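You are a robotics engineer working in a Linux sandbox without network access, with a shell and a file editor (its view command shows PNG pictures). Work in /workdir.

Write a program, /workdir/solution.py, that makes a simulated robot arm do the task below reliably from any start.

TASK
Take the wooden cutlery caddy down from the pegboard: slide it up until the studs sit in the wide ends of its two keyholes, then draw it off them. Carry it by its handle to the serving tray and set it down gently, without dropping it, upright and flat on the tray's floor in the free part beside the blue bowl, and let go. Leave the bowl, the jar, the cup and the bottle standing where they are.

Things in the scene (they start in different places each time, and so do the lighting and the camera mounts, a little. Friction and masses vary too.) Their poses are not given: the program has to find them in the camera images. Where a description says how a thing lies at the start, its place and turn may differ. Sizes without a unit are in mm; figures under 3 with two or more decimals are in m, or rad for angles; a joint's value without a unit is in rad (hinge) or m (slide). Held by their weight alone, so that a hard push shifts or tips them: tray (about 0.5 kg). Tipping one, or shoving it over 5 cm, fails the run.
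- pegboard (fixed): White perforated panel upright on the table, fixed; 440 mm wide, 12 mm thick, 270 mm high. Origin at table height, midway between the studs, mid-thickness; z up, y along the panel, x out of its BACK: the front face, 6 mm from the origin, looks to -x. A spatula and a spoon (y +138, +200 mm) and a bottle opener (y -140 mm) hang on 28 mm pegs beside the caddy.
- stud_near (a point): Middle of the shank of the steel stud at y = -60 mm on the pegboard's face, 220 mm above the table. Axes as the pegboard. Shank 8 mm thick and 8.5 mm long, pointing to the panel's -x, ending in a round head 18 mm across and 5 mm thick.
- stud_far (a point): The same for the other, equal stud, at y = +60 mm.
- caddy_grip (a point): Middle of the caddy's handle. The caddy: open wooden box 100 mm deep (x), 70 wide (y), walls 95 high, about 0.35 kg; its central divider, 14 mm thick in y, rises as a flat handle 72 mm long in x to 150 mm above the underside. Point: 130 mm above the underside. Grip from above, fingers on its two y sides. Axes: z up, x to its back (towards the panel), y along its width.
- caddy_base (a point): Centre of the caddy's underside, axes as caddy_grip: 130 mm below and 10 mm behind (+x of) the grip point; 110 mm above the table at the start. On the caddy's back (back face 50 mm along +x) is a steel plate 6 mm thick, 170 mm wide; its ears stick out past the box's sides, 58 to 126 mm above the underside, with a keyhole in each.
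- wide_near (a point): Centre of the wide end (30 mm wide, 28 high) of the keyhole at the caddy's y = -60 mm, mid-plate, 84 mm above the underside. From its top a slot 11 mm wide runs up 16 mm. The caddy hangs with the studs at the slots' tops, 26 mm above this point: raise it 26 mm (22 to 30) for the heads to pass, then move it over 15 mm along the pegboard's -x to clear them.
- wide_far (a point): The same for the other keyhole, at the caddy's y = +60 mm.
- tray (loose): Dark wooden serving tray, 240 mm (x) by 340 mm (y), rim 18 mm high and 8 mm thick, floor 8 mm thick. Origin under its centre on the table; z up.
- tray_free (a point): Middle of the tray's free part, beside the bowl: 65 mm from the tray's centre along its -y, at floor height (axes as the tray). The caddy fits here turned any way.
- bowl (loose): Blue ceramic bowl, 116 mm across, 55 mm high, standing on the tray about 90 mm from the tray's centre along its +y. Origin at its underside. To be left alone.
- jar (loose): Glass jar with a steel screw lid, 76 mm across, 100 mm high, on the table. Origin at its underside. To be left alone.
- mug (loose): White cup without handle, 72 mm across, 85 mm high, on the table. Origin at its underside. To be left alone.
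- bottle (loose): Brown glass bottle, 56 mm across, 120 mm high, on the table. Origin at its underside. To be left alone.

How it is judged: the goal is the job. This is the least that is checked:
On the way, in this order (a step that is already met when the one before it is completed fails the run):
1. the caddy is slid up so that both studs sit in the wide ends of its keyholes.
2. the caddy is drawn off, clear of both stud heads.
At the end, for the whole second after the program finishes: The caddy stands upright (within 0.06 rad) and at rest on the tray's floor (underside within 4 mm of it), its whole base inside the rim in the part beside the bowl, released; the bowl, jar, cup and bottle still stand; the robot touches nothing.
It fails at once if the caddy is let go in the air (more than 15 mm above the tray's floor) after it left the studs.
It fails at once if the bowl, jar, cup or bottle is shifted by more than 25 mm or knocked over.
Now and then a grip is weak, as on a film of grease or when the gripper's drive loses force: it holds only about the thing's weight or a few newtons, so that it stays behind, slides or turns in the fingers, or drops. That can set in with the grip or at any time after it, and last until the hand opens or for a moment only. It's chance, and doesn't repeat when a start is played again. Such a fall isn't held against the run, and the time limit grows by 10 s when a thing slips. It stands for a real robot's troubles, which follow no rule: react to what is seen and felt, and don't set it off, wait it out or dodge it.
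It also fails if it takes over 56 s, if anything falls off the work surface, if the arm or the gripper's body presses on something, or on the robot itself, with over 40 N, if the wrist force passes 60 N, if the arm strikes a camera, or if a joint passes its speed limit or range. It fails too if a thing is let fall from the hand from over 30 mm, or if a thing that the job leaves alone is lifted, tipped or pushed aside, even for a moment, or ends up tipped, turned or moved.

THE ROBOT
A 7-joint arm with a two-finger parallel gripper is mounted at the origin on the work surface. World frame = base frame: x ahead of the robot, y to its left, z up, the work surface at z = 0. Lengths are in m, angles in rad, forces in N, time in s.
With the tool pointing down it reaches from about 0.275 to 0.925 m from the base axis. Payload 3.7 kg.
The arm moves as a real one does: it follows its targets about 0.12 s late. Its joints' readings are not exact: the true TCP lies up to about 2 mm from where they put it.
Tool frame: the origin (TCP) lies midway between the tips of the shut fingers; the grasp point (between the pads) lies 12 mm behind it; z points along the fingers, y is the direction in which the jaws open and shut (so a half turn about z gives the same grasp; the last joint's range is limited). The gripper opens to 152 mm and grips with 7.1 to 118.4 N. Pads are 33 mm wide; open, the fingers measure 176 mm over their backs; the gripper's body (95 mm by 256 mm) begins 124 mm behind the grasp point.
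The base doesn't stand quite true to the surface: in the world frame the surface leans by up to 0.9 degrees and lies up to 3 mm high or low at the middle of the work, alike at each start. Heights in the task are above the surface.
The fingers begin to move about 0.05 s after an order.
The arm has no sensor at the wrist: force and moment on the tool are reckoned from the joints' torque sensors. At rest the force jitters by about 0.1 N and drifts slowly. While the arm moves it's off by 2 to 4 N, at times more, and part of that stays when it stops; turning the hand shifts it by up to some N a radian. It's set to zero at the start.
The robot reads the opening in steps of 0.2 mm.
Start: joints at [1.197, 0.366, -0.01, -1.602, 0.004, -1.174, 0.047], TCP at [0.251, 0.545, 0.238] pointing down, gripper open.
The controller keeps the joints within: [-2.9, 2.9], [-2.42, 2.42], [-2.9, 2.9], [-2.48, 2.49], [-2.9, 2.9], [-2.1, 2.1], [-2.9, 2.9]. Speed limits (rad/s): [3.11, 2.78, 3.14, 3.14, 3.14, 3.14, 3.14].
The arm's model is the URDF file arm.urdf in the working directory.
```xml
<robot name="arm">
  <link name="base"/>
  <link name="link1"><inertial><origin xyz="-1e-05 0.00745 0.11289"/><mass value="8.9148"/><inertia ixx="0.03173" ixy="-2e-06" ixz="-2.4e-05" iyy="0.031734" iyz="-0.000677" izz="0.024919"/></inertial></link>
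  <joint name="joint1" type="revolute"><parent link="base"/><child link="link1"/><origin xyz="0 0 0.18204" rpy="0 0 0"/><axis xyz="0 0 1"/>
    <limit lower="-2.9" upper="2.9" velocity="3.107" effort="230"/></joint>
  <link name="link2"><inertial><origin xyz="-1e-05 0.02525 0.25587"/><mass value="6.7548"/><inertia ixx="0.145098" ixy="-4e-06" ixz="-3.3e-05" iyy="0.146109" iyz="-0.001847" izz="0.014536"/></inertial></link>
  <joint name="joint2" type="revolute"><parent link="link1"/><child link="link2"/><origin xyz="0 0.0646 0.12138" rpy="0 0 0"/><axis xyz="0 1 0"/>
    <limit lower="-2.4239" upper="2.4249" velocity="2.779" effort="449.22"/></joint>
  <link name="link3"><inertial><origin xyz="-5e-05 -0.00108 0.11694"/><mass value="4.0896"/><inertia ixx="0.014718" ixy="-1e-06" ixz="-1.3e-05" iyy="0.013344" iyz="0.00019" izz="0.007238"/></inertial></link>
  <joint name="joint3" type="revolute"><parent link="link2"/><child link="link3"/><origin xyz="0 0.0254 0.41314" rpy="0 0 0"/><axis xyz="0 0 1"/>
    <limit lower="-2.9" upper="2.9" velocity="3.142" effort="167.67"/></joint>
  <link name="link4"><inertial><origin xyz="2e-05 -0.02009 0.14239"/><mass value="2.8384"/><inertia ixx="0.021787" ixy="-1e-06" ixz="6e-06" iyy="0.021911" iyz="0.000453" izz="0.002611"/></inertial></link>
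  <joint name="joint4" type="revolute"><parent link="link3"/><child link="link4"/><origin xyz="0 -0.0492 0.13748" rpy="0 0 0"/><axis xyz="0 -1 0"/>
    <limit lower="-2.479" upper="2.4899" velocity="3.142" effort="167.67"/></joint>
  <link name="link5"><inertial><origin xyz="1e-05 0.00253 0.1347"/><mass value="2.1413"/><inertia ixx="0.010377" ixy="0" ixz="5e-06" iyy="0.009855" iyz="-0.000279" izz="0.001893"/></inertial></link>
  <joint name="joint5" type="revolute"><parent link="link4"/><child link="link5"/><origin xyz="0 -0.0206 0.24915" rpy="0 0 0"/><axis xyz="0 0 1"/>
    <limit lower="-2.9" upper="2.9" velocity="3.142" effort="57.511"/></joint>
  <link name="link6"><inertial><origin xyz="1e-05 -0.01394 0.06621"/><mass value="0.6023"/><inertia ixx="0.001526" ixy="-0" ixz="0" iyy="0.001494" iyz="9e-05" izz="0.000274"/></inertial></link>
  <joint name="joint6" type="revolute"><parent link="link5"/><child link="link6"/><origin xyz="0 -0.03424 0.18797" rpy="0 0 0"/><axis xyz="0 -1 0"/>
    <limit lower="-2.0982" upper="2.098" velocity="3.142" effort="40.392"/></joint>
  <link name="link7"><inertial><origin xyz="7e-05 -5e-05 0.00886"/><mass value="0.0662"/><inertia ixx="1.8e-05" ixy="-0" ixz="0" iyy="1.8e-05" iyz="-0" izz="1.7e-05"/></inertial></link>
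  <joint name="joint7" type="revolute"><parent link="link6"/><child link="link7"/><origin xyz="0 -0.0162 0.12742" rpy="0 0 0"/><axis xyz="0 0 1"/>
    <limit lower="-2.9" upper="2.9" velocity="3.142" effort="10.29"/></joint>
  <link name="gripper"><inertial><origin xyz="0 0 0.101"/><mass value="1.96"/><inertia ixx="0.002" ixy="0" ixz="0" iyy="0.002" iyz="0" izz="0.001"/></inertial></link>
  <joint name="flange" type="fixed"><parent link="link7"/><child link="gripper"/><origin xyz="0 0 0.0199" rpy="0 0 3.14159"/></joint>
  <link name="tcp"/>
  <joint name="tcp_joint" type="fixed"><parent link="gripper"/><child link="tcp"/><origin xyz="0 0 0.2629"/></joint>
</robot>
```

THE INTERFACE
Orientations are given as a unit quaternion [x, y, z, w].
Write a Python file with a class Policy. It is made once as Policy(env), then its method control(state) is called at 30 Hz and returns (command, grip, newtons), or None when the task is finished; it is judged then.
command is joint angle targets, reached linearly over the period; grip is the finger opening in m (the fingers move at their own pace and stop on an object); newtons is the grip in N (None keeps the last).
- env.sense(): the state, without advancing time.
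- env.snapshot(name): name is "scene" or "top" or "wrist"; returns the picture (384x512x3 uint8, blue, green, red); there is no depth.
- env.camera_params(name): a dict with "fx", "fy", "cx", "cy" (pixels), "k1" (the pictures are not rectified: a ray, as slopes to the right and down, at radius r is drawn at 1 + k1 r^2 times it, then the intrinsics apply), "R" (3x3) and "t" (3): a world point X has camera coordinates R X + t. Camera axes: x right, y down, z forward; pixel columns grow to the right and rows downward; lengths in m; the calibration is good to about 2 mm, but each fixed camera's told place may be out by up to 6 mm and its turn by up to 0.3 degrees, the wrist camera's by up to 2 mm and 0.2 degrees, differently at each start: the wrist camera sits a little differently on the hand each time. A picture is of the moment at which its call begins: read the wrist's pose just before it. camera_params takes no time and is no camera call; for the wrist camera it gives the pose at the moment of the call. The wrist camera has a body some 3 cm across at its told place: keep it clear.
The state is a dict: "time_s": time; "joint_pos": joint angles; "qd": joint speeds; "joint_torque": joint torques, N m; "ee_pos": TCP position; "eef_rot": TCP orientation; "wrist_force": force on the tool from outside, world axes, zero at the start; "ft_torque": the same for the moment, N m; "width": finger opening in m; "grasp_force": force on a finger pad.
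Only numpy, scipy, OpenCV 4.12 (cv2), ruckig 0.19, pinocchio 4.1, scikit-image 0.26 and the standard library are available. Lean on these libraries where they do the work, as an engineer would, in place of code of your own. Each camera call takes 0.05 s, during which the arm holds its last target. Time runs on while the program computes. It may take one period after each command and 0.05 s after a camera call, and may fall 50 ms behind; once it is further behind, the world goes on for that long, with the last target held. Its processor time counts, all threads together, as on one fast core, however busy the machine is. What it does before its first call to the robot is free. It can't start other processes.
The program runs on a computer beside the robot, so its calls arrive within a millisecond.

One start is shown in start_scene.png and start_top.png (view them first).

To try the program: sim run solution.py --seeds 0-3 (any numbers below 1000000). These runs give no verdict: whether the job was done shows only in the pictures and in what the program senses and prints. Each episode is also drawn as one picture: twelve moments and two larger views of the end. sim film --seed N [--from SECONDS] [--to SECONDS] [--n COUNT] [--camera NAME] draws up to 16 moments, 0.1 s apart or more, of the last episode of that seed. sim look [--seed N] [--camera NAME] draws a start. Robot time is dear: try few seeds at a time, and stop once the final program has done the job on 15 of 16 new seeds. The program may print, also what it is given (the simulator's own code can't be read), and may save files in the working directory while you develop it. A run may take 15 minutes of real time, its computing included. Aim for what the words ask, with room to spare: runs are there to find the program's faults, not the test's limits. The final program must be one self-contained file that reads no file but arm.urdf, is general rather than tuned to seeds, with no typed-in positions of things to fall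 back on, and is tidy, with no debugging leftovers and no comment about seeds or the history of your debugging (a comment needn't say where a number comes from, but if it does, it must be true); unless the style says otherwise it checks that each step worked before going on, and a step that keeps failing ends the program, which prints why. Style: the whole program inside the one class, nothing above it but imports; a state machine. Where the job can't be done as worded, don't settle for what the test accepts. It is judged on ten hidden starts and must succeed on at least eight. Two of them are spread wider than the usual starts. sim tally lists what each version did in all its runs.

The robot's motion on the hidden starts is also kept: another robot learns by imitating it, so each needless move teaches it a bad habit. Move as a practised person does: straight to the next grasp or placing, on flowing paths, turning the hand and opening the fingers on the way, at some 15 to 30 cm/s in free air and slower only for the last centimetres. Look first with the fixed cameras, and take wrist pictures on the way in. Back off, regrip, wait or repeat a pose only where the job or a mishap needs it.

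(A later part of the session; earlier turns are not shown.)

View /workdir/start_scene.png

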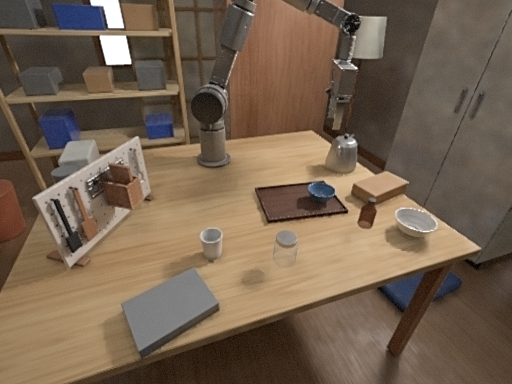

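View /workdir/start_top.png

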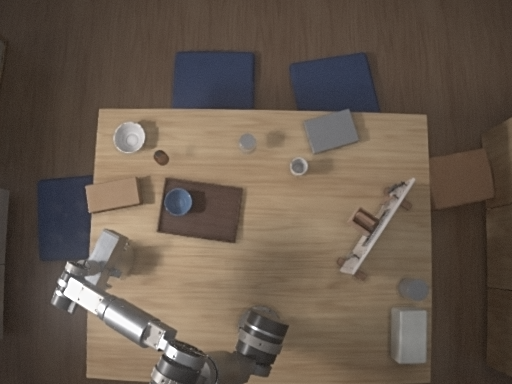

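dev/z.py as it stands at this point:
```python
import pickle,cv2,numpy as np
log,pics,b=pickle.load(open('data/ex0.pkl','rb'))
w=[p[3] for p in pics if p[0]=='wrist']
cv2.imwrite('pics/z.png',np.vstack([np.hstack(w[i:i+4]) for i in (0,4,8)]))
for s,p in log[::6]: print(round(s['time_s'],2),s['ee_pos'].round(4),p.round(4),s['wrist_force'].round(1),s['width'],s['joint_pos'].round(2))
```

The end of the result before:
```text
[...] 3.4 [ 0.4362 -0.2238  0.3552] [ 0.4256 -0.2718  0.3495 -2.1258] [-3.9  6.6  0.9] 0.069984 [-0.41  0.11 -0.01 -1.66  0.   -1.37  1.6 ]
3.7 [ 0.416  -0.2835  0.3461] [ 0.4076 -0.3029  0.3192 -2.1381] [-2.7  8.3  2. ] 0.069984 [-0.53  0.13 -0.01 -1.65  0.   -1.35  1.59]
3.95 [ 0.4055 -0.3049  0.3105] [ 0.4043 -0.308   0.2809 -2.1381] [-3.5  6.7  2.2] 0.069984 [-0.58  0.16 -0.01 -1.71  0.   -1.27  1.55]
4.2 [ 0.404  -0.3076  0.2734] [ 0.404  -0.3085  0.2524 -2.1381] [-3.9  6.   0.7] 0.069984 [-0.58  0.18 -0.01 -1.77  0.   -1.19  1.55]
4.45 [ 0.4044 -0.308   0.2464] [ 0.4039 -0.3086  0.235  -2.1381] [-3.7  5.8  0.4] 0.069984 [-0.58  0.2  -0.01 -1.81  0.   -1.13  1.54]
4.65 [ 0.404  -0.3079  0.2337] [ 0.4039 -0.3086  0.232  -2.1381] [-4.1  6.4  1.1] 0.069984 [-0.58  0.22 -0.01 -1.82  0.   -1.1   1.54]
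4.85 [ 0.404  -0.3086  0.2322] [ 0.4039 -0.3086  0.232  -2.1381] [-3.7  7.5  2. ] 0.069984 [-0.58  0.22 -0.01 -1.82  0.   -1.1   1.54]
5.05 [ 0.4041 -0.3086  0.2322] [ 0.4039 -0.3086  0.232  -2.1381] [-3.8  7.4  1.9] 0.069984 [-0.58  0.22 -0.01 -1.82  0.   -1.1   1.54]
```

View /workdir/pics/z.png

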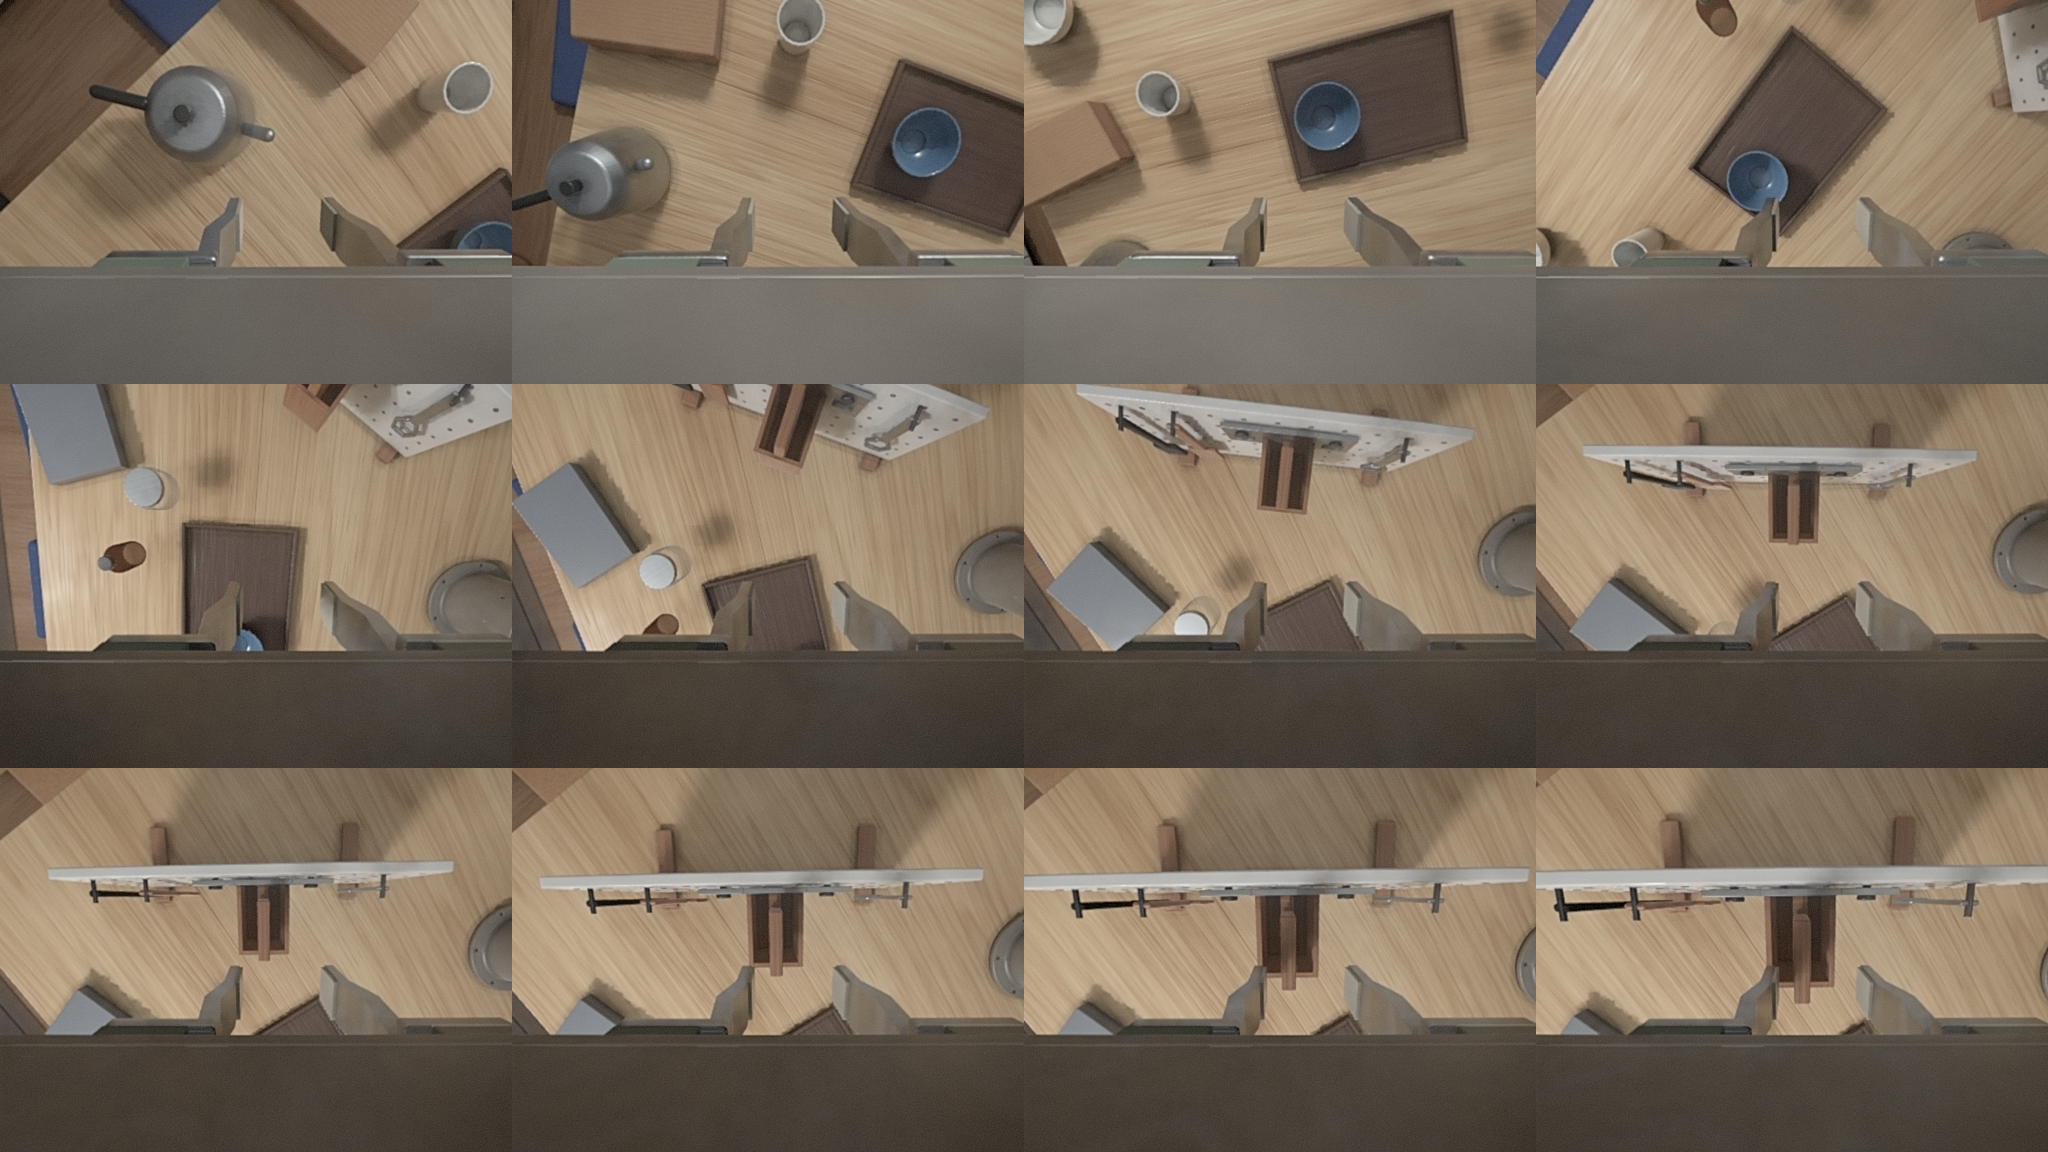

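```bash
cd /workdir; ls data; cat > dev/z.py <<'E'
import pickle,cv2,numpy as np
from scipy.spatial.transform import Rotation as Rot
rows=[]
for k in range(3):
    log,pics,b=pickle.load(open(f'data/ex{k}.pkl','rb'))
    w=[p for p in pics if p[0]=='wrist']
    rows.append(np.hstack([cv2.resize(w[i][3][y:y+160,170:370],None,fx=3.3,fy=3.3,interpolation=cv2.INTER_CUBIC) for i,y in ((6,10),(8,70),(11,100))]))
    for n,s,c,im in (w[0],w[5],w[-1]):
        R=Rot.from_quat(s['eef_rot']).as_matrix()
        print((R.T@(-c['R'].T@c['t']-s['ee_pos'])).round(4),Rot.from_matrix(c['R']@R).as_rotvec().round(4))
cv2.imwrite('pics/z.png',np.vstack(rows))
E
python dev/z.py
```

View /workdir/pics/z.png

```text
ex0.pkl
ex1.pkl
ex2.pkl
start0.pkl
start1.pkl
start10.pkl
start11.pkl
start12.pkl
start13.pkl
start14.pkl
start15.pkl
start2.pkl
start3.pkl
start4.pkl
start5.pkl
start6.pkl
start7.pkl
start8.pkl
start9.pkl
[ 0.0783 -0.0226 -0.2422] [ 0.1717  0.172  -1.5649]
[ 0.0783 -0.0227 -0.2423] [ 0.1717  0.172  -1.5649]
[ 0.0783 -0.0227 -0.2422] [ 0.1717  0.172  -1.5649]
[ 0.0783 -0.0226 -0.2422] [ 0.1717  0.172  -1.5649]
[ 0.0783 -0.0226 -0.2423] [ 0.1717  0.172  -1.5649]
[ 0.0783 -0.0226 -0.2422] [ 0.1717  0.172  -1.5648]
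[ 0.0783 -0.0226 -0.2423] [ 0.1716  0.172  -1.5649]
[ 0.0783 -0.0227 -0.2422] [ 0.1717  0.172  -1.5648]
[ 0.0783 -0.0227 -0.2422] [ 0.1717  0.172  -1.5649]
```

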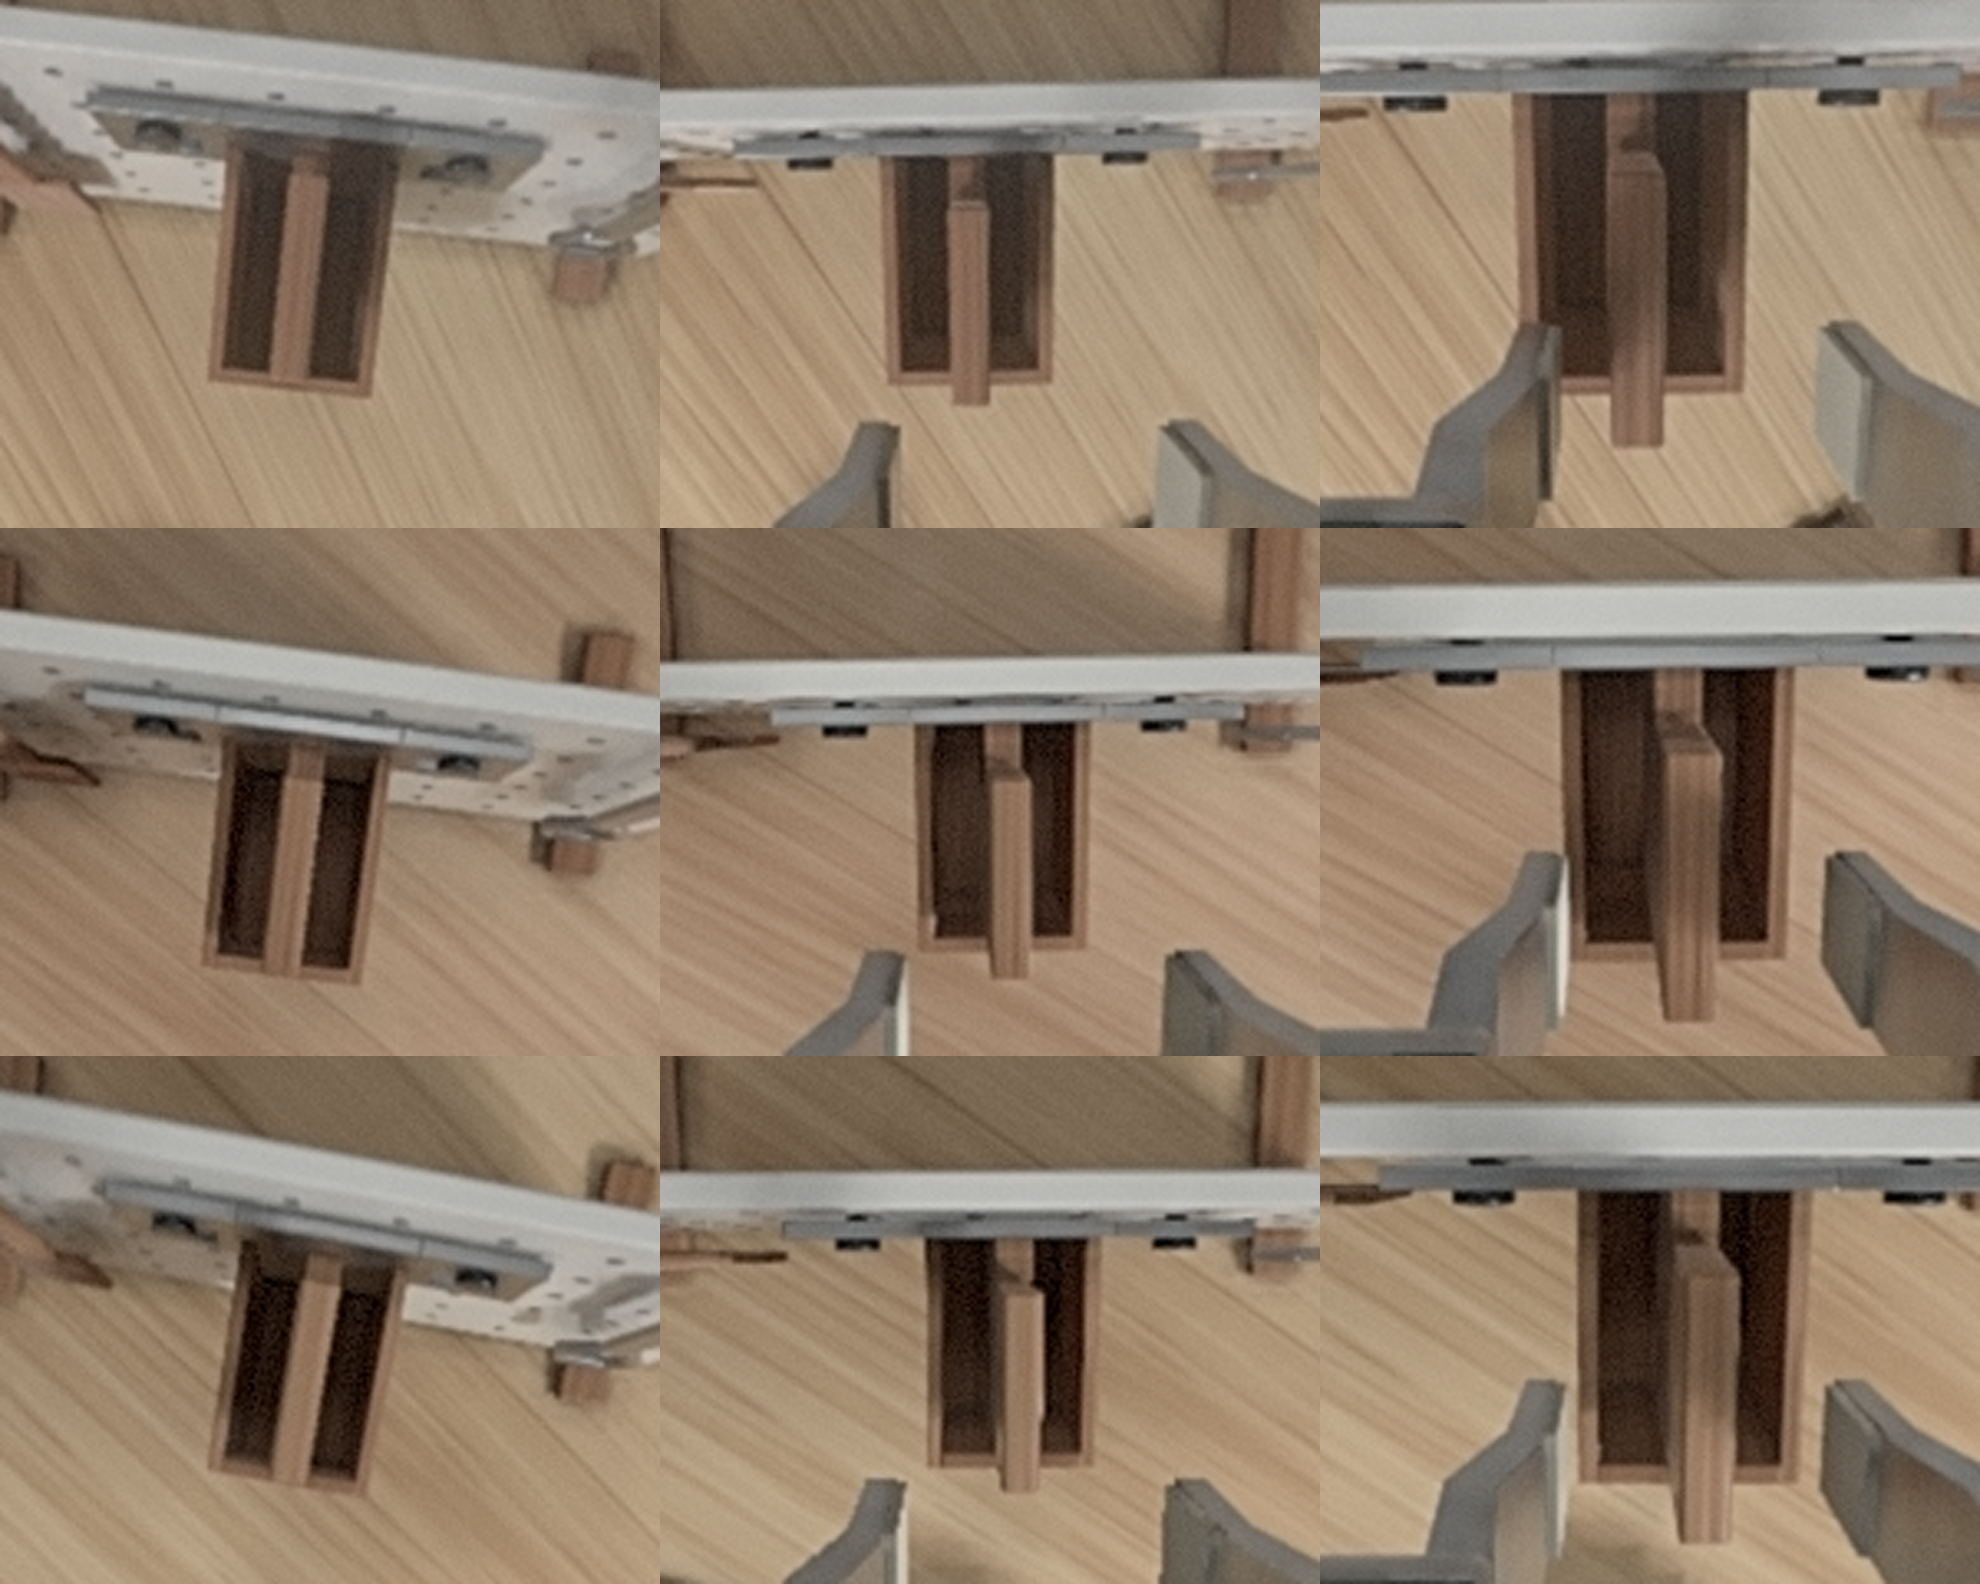

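```bash
cd /workdir; cat > dev/per.py <<'E'
import itertools
import cv2
import numpy as np
import pinocchio as pin
from scipy.spatial.transform import Rotation


class Policy:
    BOARD = np.array([[-6, -200, 0], [6, 240, 270]]) / 1000
    BOX = np.array([[-50, -35, 0], [50, 35, 95]]) / 1000
    HANDLE = np.array([[-46, -7, 95], [26, 7, 150]]) / 1000
    PLATE = np.array([[50, -85, 58], [56, 85, 126]]) / 1000
    POCKETS = np.array([[[-44, 7, 95], [44, 29, 95]], [[-44, -29, 95], [44, -7, 95]]]) / 1000
    TRAY = np.array([[-120, -170, 0], [120, 170, 18]]) / 1000
    FLIP = np.diag([1.0, -1.0, -1.0])

    def __init__(self, env):
        self.rng = np.random.default_rng(0)
        self.caddy_shape = self._shape([self.BOX, self.HANDLE, self.PLATE], self.POCKETS, 0.007)
        self.board_shape = self._shape([self.BOARD], [], 0.02)
        self.tray_shape = self._shape([self.TRAY], [], 0.02)

    @staticmethod
    def _frame(x=0.0, y=0.0, z=0.0, yaw=0.0, pitch=0.0, roll=0.0):
        return pin.SE3(pin.rpy.rpyToMatrix(roll, pitch, yaw), np.array([x, y, z], float))

    @staticmethod
    def _apply(frame, points):
        return points @ frame.rotation.T + frame.translation

    @staticmethod
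    def _shape(solids, outlines, spacing):
        rows = []
        for low, high in [*solids, *outlines]:
            for axis in np.flatnonzero(high > low):
                count = max(2, round((high[axis] - low[axis]) / spacing))
                ticks = [np.unique(pair) for pair in zip(low, high)]
                ticks[axis] = np.linspace(low[axis], high[axis], count + 2)[1:-1]
                rows += [np.r_[point, np.eye(3)[axis]] for point in itertools.product(*ticks)]
        rows = np.array(rows)
        return {"points": rows[:, :3], "along": rows[:, 3:], "solids": np.array(solids)}

    @staticmethod
    def _project(camera, points):
        local = points @ camera["R"].T + camera["t"]
        slope = local[..., :2] / np.maximum(local[..., 2:], 0.01)
        radius2 = np.minimum(slope[..., :1] ** 2 + slope[..., 1:] ** 2, 1.5)
        slope = slope * (1 + camera["k1"] * radius2)
        return slope * [camera["fx"], camera["fy"]] + [camera["cx"], camera["cy"]]

    def _hidden(self, points, eye, frame, solids):
        inverse = frame.inverse()
        eye = inverse.act(eye)
        rays = self._apply(inverse, points) - eye + 1e-9
        near = (solids[:, None, 0] + 3e-4 - eye) / rays
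        far = (solids[:, None, 1] - 3e-4 - eye) / rays
        enter = np.minimum(near, far).max(-1)
        leave = np.maximum(near, far).min(-1)
        return ((enter < leave) & (enter < 1) & (leave > 0)).any(0)

    def _visible(self, shape, pose, view, blockers):
        points = self._apply(pose, shape["points"])
        eye = -view["R"].T @ view["t"]
        pixels = self._project(view, points)
        keep = ((pixels > 3) & (pixels < np.array(view["image"].shape[1::-1]) - 4)).all(1)
        for frame, solids in [(pose, shape["solids"]), *view["blockers"], *blockers]:
            keep &= ~self._hidden(points, eye, frame, solids)
        return shape["points"][keep], shape["along"][keep]

    def _edge_profiles(self, points, along, pose, view, sigma, reach):
        pixels = self._project(view, self._apply(pose, points))
        step = 1e-4
        moves = [along] + [np.eye(3)[i] for i in range(3)] + [np.cross(np.eye(3)[i], points - self.pivot) for i in range(3)]
        moved = np.array([points + step * move for move in moves])
        rates = (self._project(view, self._apply(pose, moved)) - pixels) / step
        length = np.linalg.norm(rates[0], axis=1, keepdims=True)
        tangent = rates[0] / (length + 1e-9)
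        normal = tangent[:, ::-1] * [1, -1]
        jacobian = (rates[1:] * normal).sum(-1).T * sigma
        offsets = np.arange(-reach - 0.5, reach + 0.75, 0.5)
        lines = pixels[:, None] + offsets[:, None] * normal[:, None]
        colours = sum(cv2.remap(view["image"], (lines + k * tangent[:, None]).astype(np.float32), None,
                                cv2.INTER_LINEAR, borderMode=cv2.BORDER_REPLICATE) for k in (-1.5, 0, 1.5)) / 3
        contrast = np.linalg.norm(colours[:, 2:] - colours[:, :-2], axis=-1)
        usable = length[:, 0] > 0.25 * np.median(length)
        return (contrast / (contrast + 0.12))[usable], jacobian[usable]

    def _fit(self, shape, pose, sigma, view, blockers=(), pivot=(0,0,0), tries=1500):
        self.pivot = np.array(pivot)
        sigma = np.array(sigma)
        total = np.zeros(6)
        start = pose
        def moved(d):
            d = d * sigma
            turn = pin.exp3(d[3:])
            return start * pin.SE3(turn, d[:3] + self.pivot - turn @ self.pivot)
        for spread, reach in ((1.0, 30), (0.25, 10)):
            points, along = self._visible(shape, pose, view, blockers)
            if len(points) < 20:
                return pose, 0.0
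            strength, jacobian = self._edge_profiles(points, along, pose, view, sigma, reach)
            base = np.arange(len(strength)) * strength.shape[1] + 2 * reach
            guesses = self.rng.normal(size=(tries, 6)) * spread
            for blur in (2.0, 1.0, 1.0):
                guesses[0] = 0
                soft = cv2.GaussianBlur(strength, (0, 1), blur).ravel()
                index = np.rint(np.clip(2 * guesses @ jacobian.T, -2 * reach, 2 * reach)).astype(int) + base
                score = soft[index].mean(1) - 0.001 * ((guesses + total) ** 2).sum(1)
                best = guesses[np.argsort(-score)[:12]]
                spread *= 0.4
                guesses = np.repeat(best, 30, axis=0)
                guesses = guesses + self.rng.normal(size=guesses.shape) * spread
                guesses[1] = best[0]
            total += best[0]
            pose = moved(total)
            tries = 500
        for _ in range(3):
            points, along = self._visible(shape, pose, view, blockers)
            strength, jacobian = self._edge_profiles(points, along, pose, view, sigma, 2)
            peak = strength[:, 1:-1].argmax(1) + 1
            before, at, after = (strength[np.arange(len(peak)), peak + k] for k in (-1, 0, 1))
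            found = (at >= before) & (at >= after) & (at > 0.3)
            shift = (peak - 4 + 0.5 * (after - before) / np.maximum(2 * at - before - after, 1e-6) * found) / 2
            weight = found * at / (1 + (shift / 0.6) ** 2)
            total += np.linalg.solve(jacobian.T @ (weight[:, None] * jacobian) + np.eye(6),
                                     jacobian.T @ (weight * shift) - total)
            pose = moved(total)
        return pose, float(np.mean(found & (np.abs(shift) < 0.8)))

    def _view(self, name, camera, picture, state):
        view = dict(camera, picture=picture, image=np.log(picture.astype(np.float32) + 15), blockers=[])
        if name == "wrist":
            hand = pin.SE3(Rotation.from_quat(state["eef_rot"]).as_matrix() @ self.FLIP, np.array(state["ee_pos"]))
            half = state["width"] / 2
            parts = [[[-0.05, -0.135, 0.13], [0.05, 0.135, 0.23]]]
            for low, high in (([-0.019, half - 0.001, -0.001], [0.019, half + 0.015, 0.06]),
                              ([-0.022, half, 0.04], [0.022, half + 0.035, 0.14])):
                parts += [[low, high], [[low[0], -high[1], low[2]], [high[0], -low[1], high[2]]]]
            view["blockers"] = [(hand, np.array(parts))]
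            view["hand"] = hand
        return view

    def _sweep(self, feature, marks, weights, cell):
        half = int(np.abs(marks).max() * 1.25 / cell) + 2
        results = []
        for yaw in np.arange(0, np.pi, np.radians(4)):
            kernel = np.zeros((2 * half + 1,) * 2, np.float32)
            cells = np.rint(marks @ self._frame(yaw=yaw).rotation[:2, :2].T / cell).astype(int) + half
            np.add.at(kernel, tuple(cells.T), weights)
            _, score, _, (column, row) = cv2.minMaxLoc(cv2.filter2D(feature, -1, kernel))
            results.append((score, row, column, yaw))
        return sorted(results, reverse=True)
E
cat > dev/t1.py <<'E'
import sys,pickle,time; sys.path.insert(0,'dev')
from per import *
np.set_printoptions(precision=1,suppress=True,linewidth=200)
P=Policy(None)
def draw(P,view,items,box=None,z=3):
    im=cv2.resize(view['picture'],None,fx=z,fy=z,interpolation=cv2.INTER_CUBIC)
    for shape,pose,bl,col in items:
        p,_=P._visible(shape,pose,view,bl)
        for u in P._project(view,P._apply(pose,p)): cv2.circle(im,tuple(np.rint(((u+.5)*z-.5)*8).astype(int)),10,col,-1,cv2.LINE_AA,3)
    return im if box is None else im[box[0]*z:box[1]*z,box[2]*z:box[3]*z]
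def vec(T): return np.r_[T.translation*1000,np.degrees(pin.rpy.matrixToRpy(T.rotation))[::-1]]
if __name__=='__main__':
  rows=[]
  for k in range(3):
    log,pics,(o,yaw)=pickle.load(open(f'data/ex{k}.pkl','rb'))
    w=[p for p in pics if p[0]=='wrist']; row=[]
    for i in range(5,12):
        n,s,c,im=w[i]; t=time.process_time(); v=P._view(n,c,im,s)
        B0=P._frame(*o,0,yaw)
        B,q=P._fit(P.board_shape,B0,[.01,.01,.003,.005,.005,.02],v,pivot=(0,0,.27)); t1=time.process_time()
        C0=B*P._frame(-.0645+.004,0,.110,0,-.04)
        bl=[(B,P.board_shape['solids'])]
        C,q2=P._fit(P.caddy_shape,C0,[.002,.002,.003,.01,.02,.01],v,bl,pivot=(0,0,.12))
        print(k,i,vec(B*P._frame(z=.27)),round(q,2),'|',vec(C*P._frame(z=.13)),vec(B.inverse()*C),round(q2,2),round(t1-t,3),round(time.process_time()-t1,3))
        if i in (6,8,11): row.append(draw(P,v,[(P.board_shape,B,[],(0,0,255)),(P.caddy_shape,C,bl,(0,255,0))],{6:(0,180,150,370),8:(60,240,150,370),11:(80,260,150,370)}[i]))
    rows.append(np.hstack(row))
  cv2.imwrite('pics/z.png',np.vstack(rows))
E
OMP_NUM_THREADS=1 python dev/t1.py
```

View /workdir/pics/z.png

```text
0 5 [ 369.6 -390.9  268.  -122.1   -0.2   -0. ] 0.75 | [ 404.5 -337.4  233.  -121.9   -3.6   -0.1] [-56.3   1.1 105.5   0.2  -3.4  -0.1] 0.58 0.009 0.012
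0 6 [ 364.6 -389.1  265.1 -121.9   -0.2    0. ] 0.63 | [ 404.5 -338.4  231.1 -121.7   -2.    -0.1] [-60.1   6.9 106.3   0.2  -1.8  -0.1] 0.75 0.007 0.012
0 7 [ 372.4 -393.   271.2 -121.6    0.2    0.1] 0.56 | [ 405.  -338.4  233.9 -121.7   -1.7   -0. ] [-59.2  -1.3 102.6  -0.1  -1.9  -0.1] 0.71 0.008 0.012
0 8 [ 356.1 -384.2  270.2 -121.6    0.2    0. ] 0.58 | [ 392.4 -330.7  240.8 -121.7   -1.9   -0.4] [-59.6   1.8 110.5  -0.1  -2.1  -0.5] 0.49 0.007 0.013
0 9 [ 361.2 -388.1  269.9 -121.8   -0.1    0. ] 0.52 | [ 391.6 -331.4  240.3 -121.5   -3.1   -0.4] [-57.6  -4.8 110.7   0.2  -3.   -0.4] 0.45 0.006 0.01
0 10 [ 355.5 -385.1  269.3 -121.8   -0.2   -0. ] 0.51 | [ 391.2 -331.6  239.3 -121.5   -2.8   -0.4] [-58.7   1.1 110.3   0.3  -2.5  -0.4] 0.55 0.006 0.01
0 11 [ 357.3 -386.   269.6 -121.8   -0.2    0. ] 0.39 | [ 389.3 -330.8  241.3 -121.7   -3.1    0.5] [-57.3  -0.8 112.1   0.1  -2.9   0.5] 0.56 0.006 0.011
1 5 [ 451.3 -464.6  269.1 -148.6   -0.1   -0.1] 0.86 | [ 506.2 -433.4  232.2 -148.5   -1.5    0.3] [-60.    2.9 103.3   0.2  -1.4   0.4] 0.65 0.006 0.013
1 6 [ 449.9 -464.8  266.8 -148.5    0.2    0. ] 0.84 | [ 506.1 -433.3  232.6 -148.5   -1.6    0.3] [-60.3   3.1 105.6   0.1  -1.7   0.3] 0.79 0.007 0.011
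1 7 [ 449.9 -465.1  266.9 -148.7    0.2   -0. ] 0.73 | [ 506.3 -433.2  233.1 -148.6   -3.5    0.3] [-56.2   2.8 106.3   0.1  -3.7   0.3] 0.69 0.007 0.012
1 8 [ 448.9 -464.5  269.  -148.5   -0.7    0. ] 0.68 | [ 506.2 -433.4  232.9 -148.4   -3.7    0.4] [-58.7   4.3 104.8   0.1  -3.    0.4] 0.73 0.006 0.01
1 9 [ 445.9 -460.1  268.9 -148.6    0.    -0. ] 0.78 | [ 505.5 -433.5  233.7 -148.2   -2.5    0.4] [-59.    9.2 104.9   0.4  -2.5   0.4] 0.53 0.006 0.009
1 10 [ 445.5 -460.3  268.6 -148.5    0.    -0. ] 0.8 | [ 505.5 -433.8  232.9 -148.1   -2.3    0.3] [-59.7   9.5 104.3   0.4  -2.3   0.3] 0.62 0.005 0.009
1 11 [ 447.9 -465.   268.9 -148.5    0.     0. ] 0.82 | [ 505.6 -434.1  232.6 -148.5   -2.5    0.2] [-59.7   4.4 103.9   0.   -2.5   0.2] 0.68 0.004 0.008
2 5 [ 480.5 -349.3  268.2 -146.7   -0.2   -0.1] 0.69 | [ 534.5 -316.9  231.9 -146.8   -1.9   -0.2] [-59.3   2.3 104.   -0.1  -1.7  -0.1] 0.65 0.007 0.012
2 6 [ 477.8 -348.2  264.2 -146.7    0.    -0. ] 0.73 | [ 534.7 -316.8  231.2 -146.5   -1.6    0.2] [-61.    5.5 107.    0.2  -1.6   0.2] 0.75 0.006 0.01
2 7 [ 483.5 -353.9  272.4 -146.6    0.1    0.1] 0.49 | [ 535.7 -316.8  235.8 -146.3   -1.5    0.5] [-60.2  -1.2 103.3   0.2  -1.6   0.5] 0.59 0.006 0.011
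2 8 [ 481.4 -352.1  269.5 -146.6   -0.4   -0. ] 0.58 | [ 535.2 -316.4  233.8 -146.6   -2.5    0.6] [-59.9   1.2 104.8  -0.1  -2.1   0.6] 0.7 0.007 0.011
2 9 [ 481.9 -353.4  270.2 -146.4   -0.    -0. ] 0.72 | [ 535.5 -316.7  234.4 -146.4   -2.6    0.3] [-59.1  -0.1 104.4  -0.   -2.6   0.3] 0.56 0.005 0.011
2 10 [ 476.3 -345.1  267.7 -146.6    0.    -0. ] 0.57 | [ 532.7 -312.3  234.8 -146.5   -2.5   -0.1] [-59.5   3.6 107.2   0.2  -2.5  -0. ] 0.48 0.005 0.008
2 11 [ 481.9 -354.2  268.7 -146.6    0.    -0. ] 0.74 | [ 535.5 -317.1  232.9 -146.5   -2.5    0.2] [-59.5  -1.  104.4   0.   -2.5   0.2] 0.7 0.004 0.008
```

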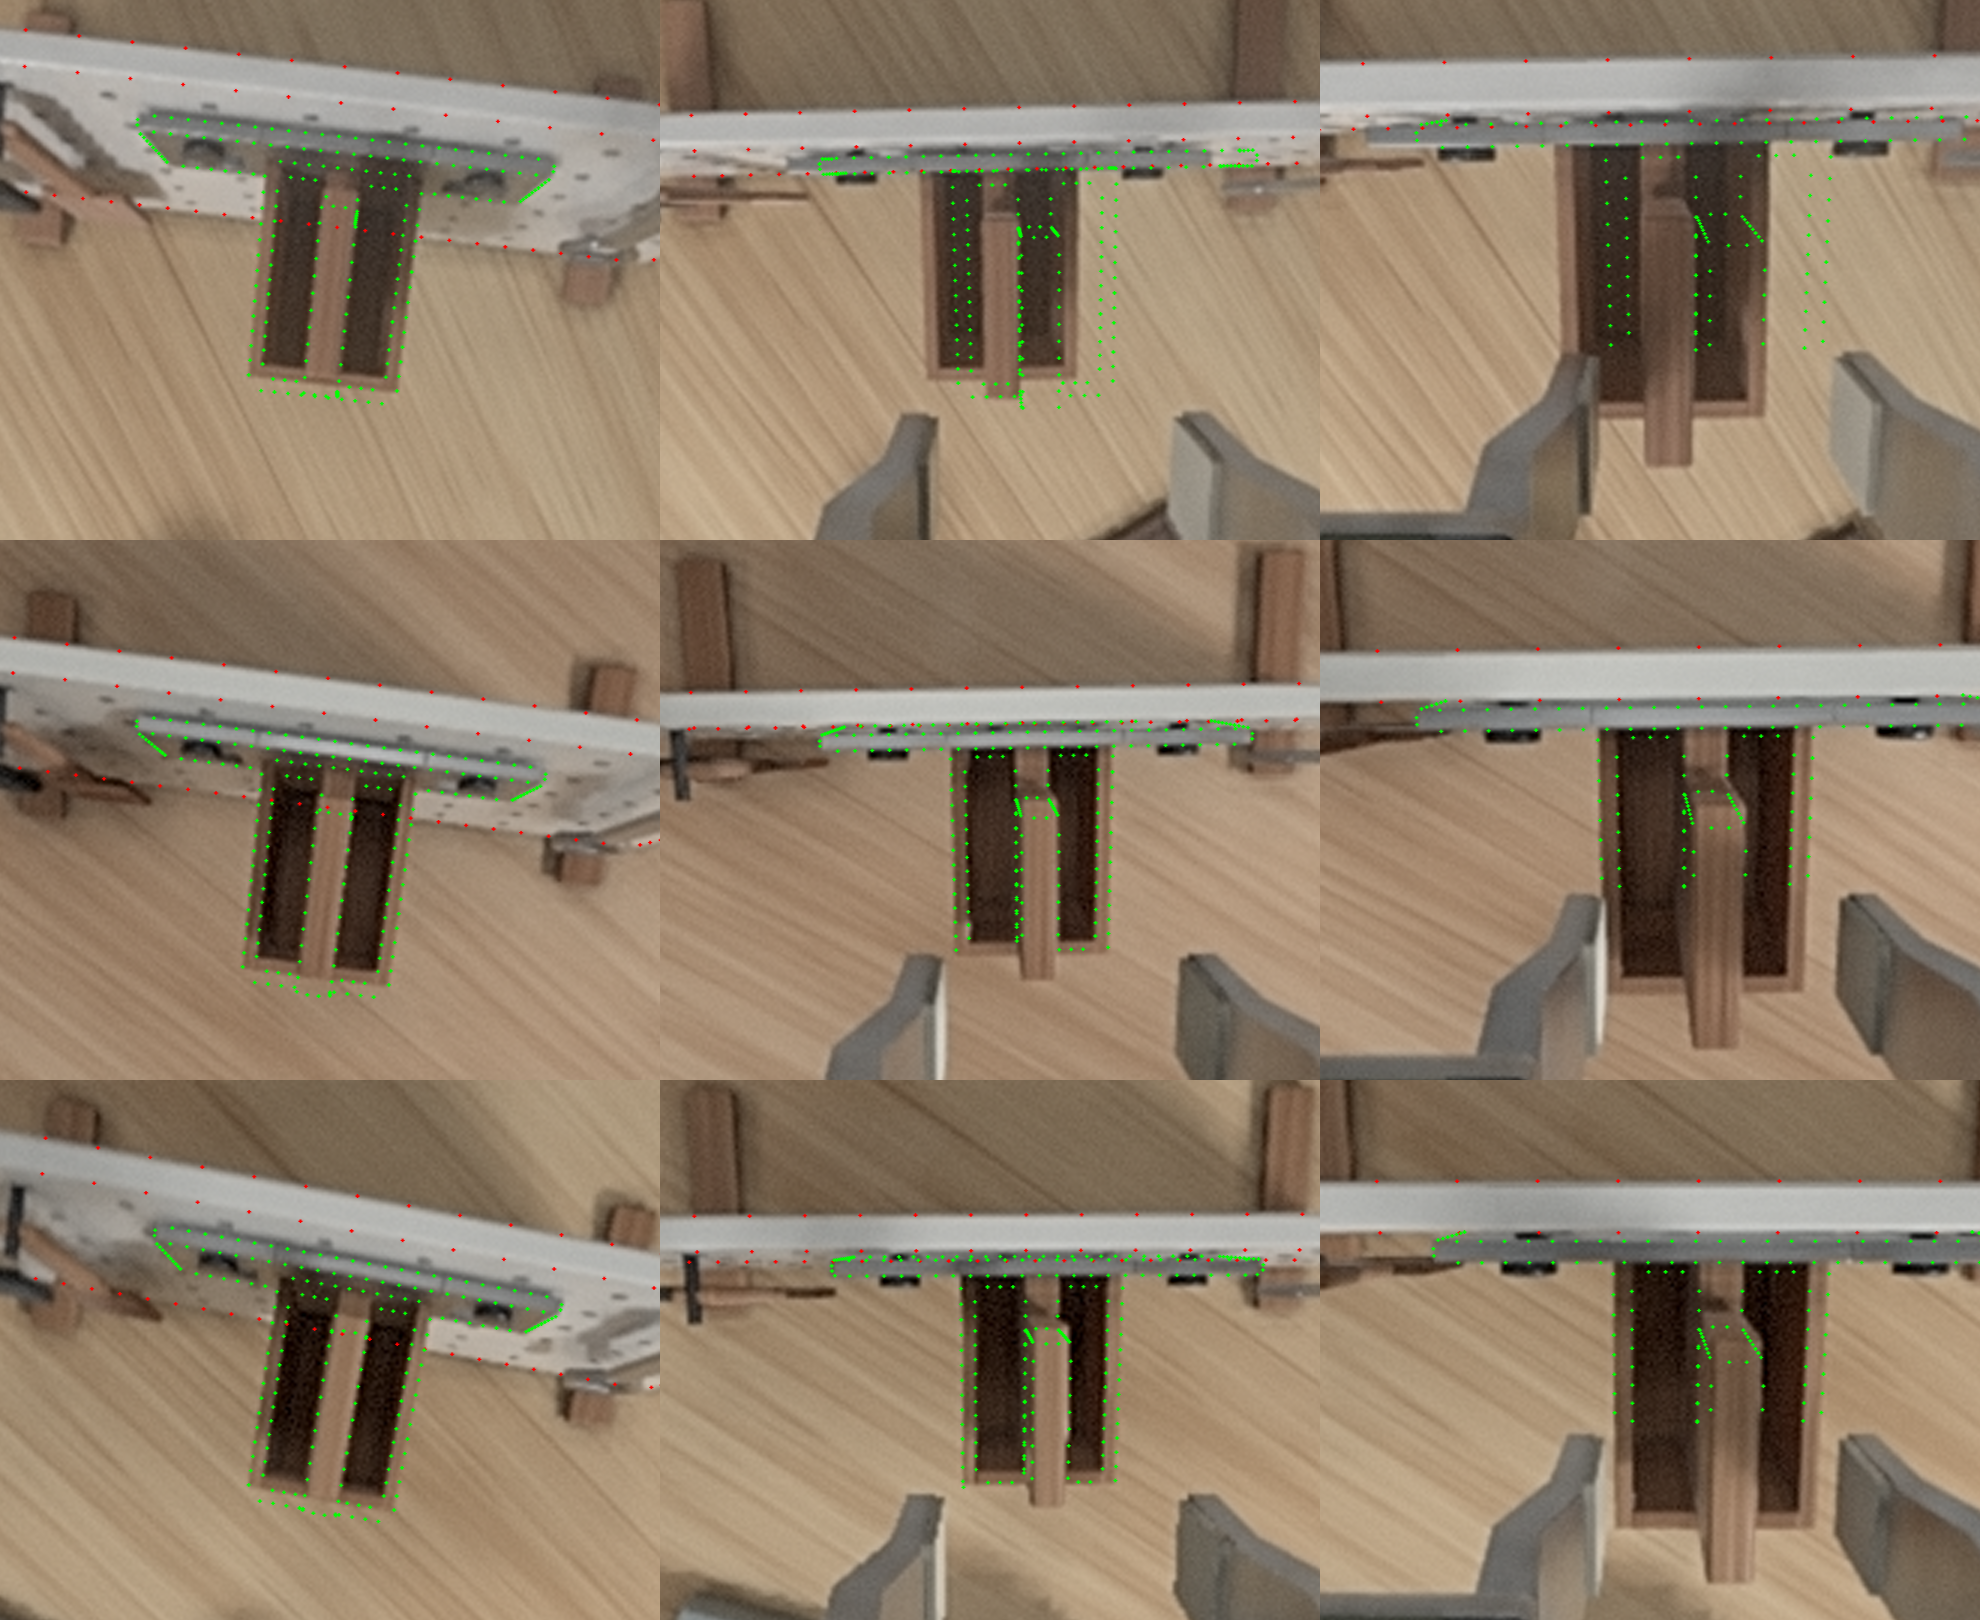

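```bash
cd /workdir; cat > dev/t2.py <<'E'
from t1 import *
log,pics,(o,yaw)=pickle.load(open(f'data/ex1.pkl','rb'))
w=[p for p in pics if p[0]=='wrist']
C=P._frame(.5060,-.4335,.233,np.radians(-148.5),np.radians(-2.4),np.radians(.3))*P._frame(z=-.13)
rows=[]
for z in (.095,.126,.15):
  row=[]
  for i in (5,6,8,11):
    n,s,c,im=w[i]
    xs=np.arange(.08,-.065,-.00025); ys=np.arange(.06,-.06,-.00025)
    X=np.stack(np.broadcast_arrays(xs[:,None],ys[None,:],z),-1)
    r=cv2.remap(im,P._project(c,P._apply(C,X)).astype(np.float32),None,cv2.INTER_CUBIC)
    for x in {.095:(50,44,-44,-50),.126:(50,56),.15:(26,-46)}[z]: r[int((80-x)*4),::4]=(0,255,0)
    for y in {.095:(35,29,7),.126:(60-.01,),.15:(7,)}[z]:
        for sg in (1,-1): r[::4,int((60-sg*y)*4)]=(0,255,0)
    row.append(r)
  rows.append(np.hstack(row))
cv2.imwrite('pics/z.png',np.vstack(rows))
E
python dev/t2.py
```

View /workdir/pics/z.png

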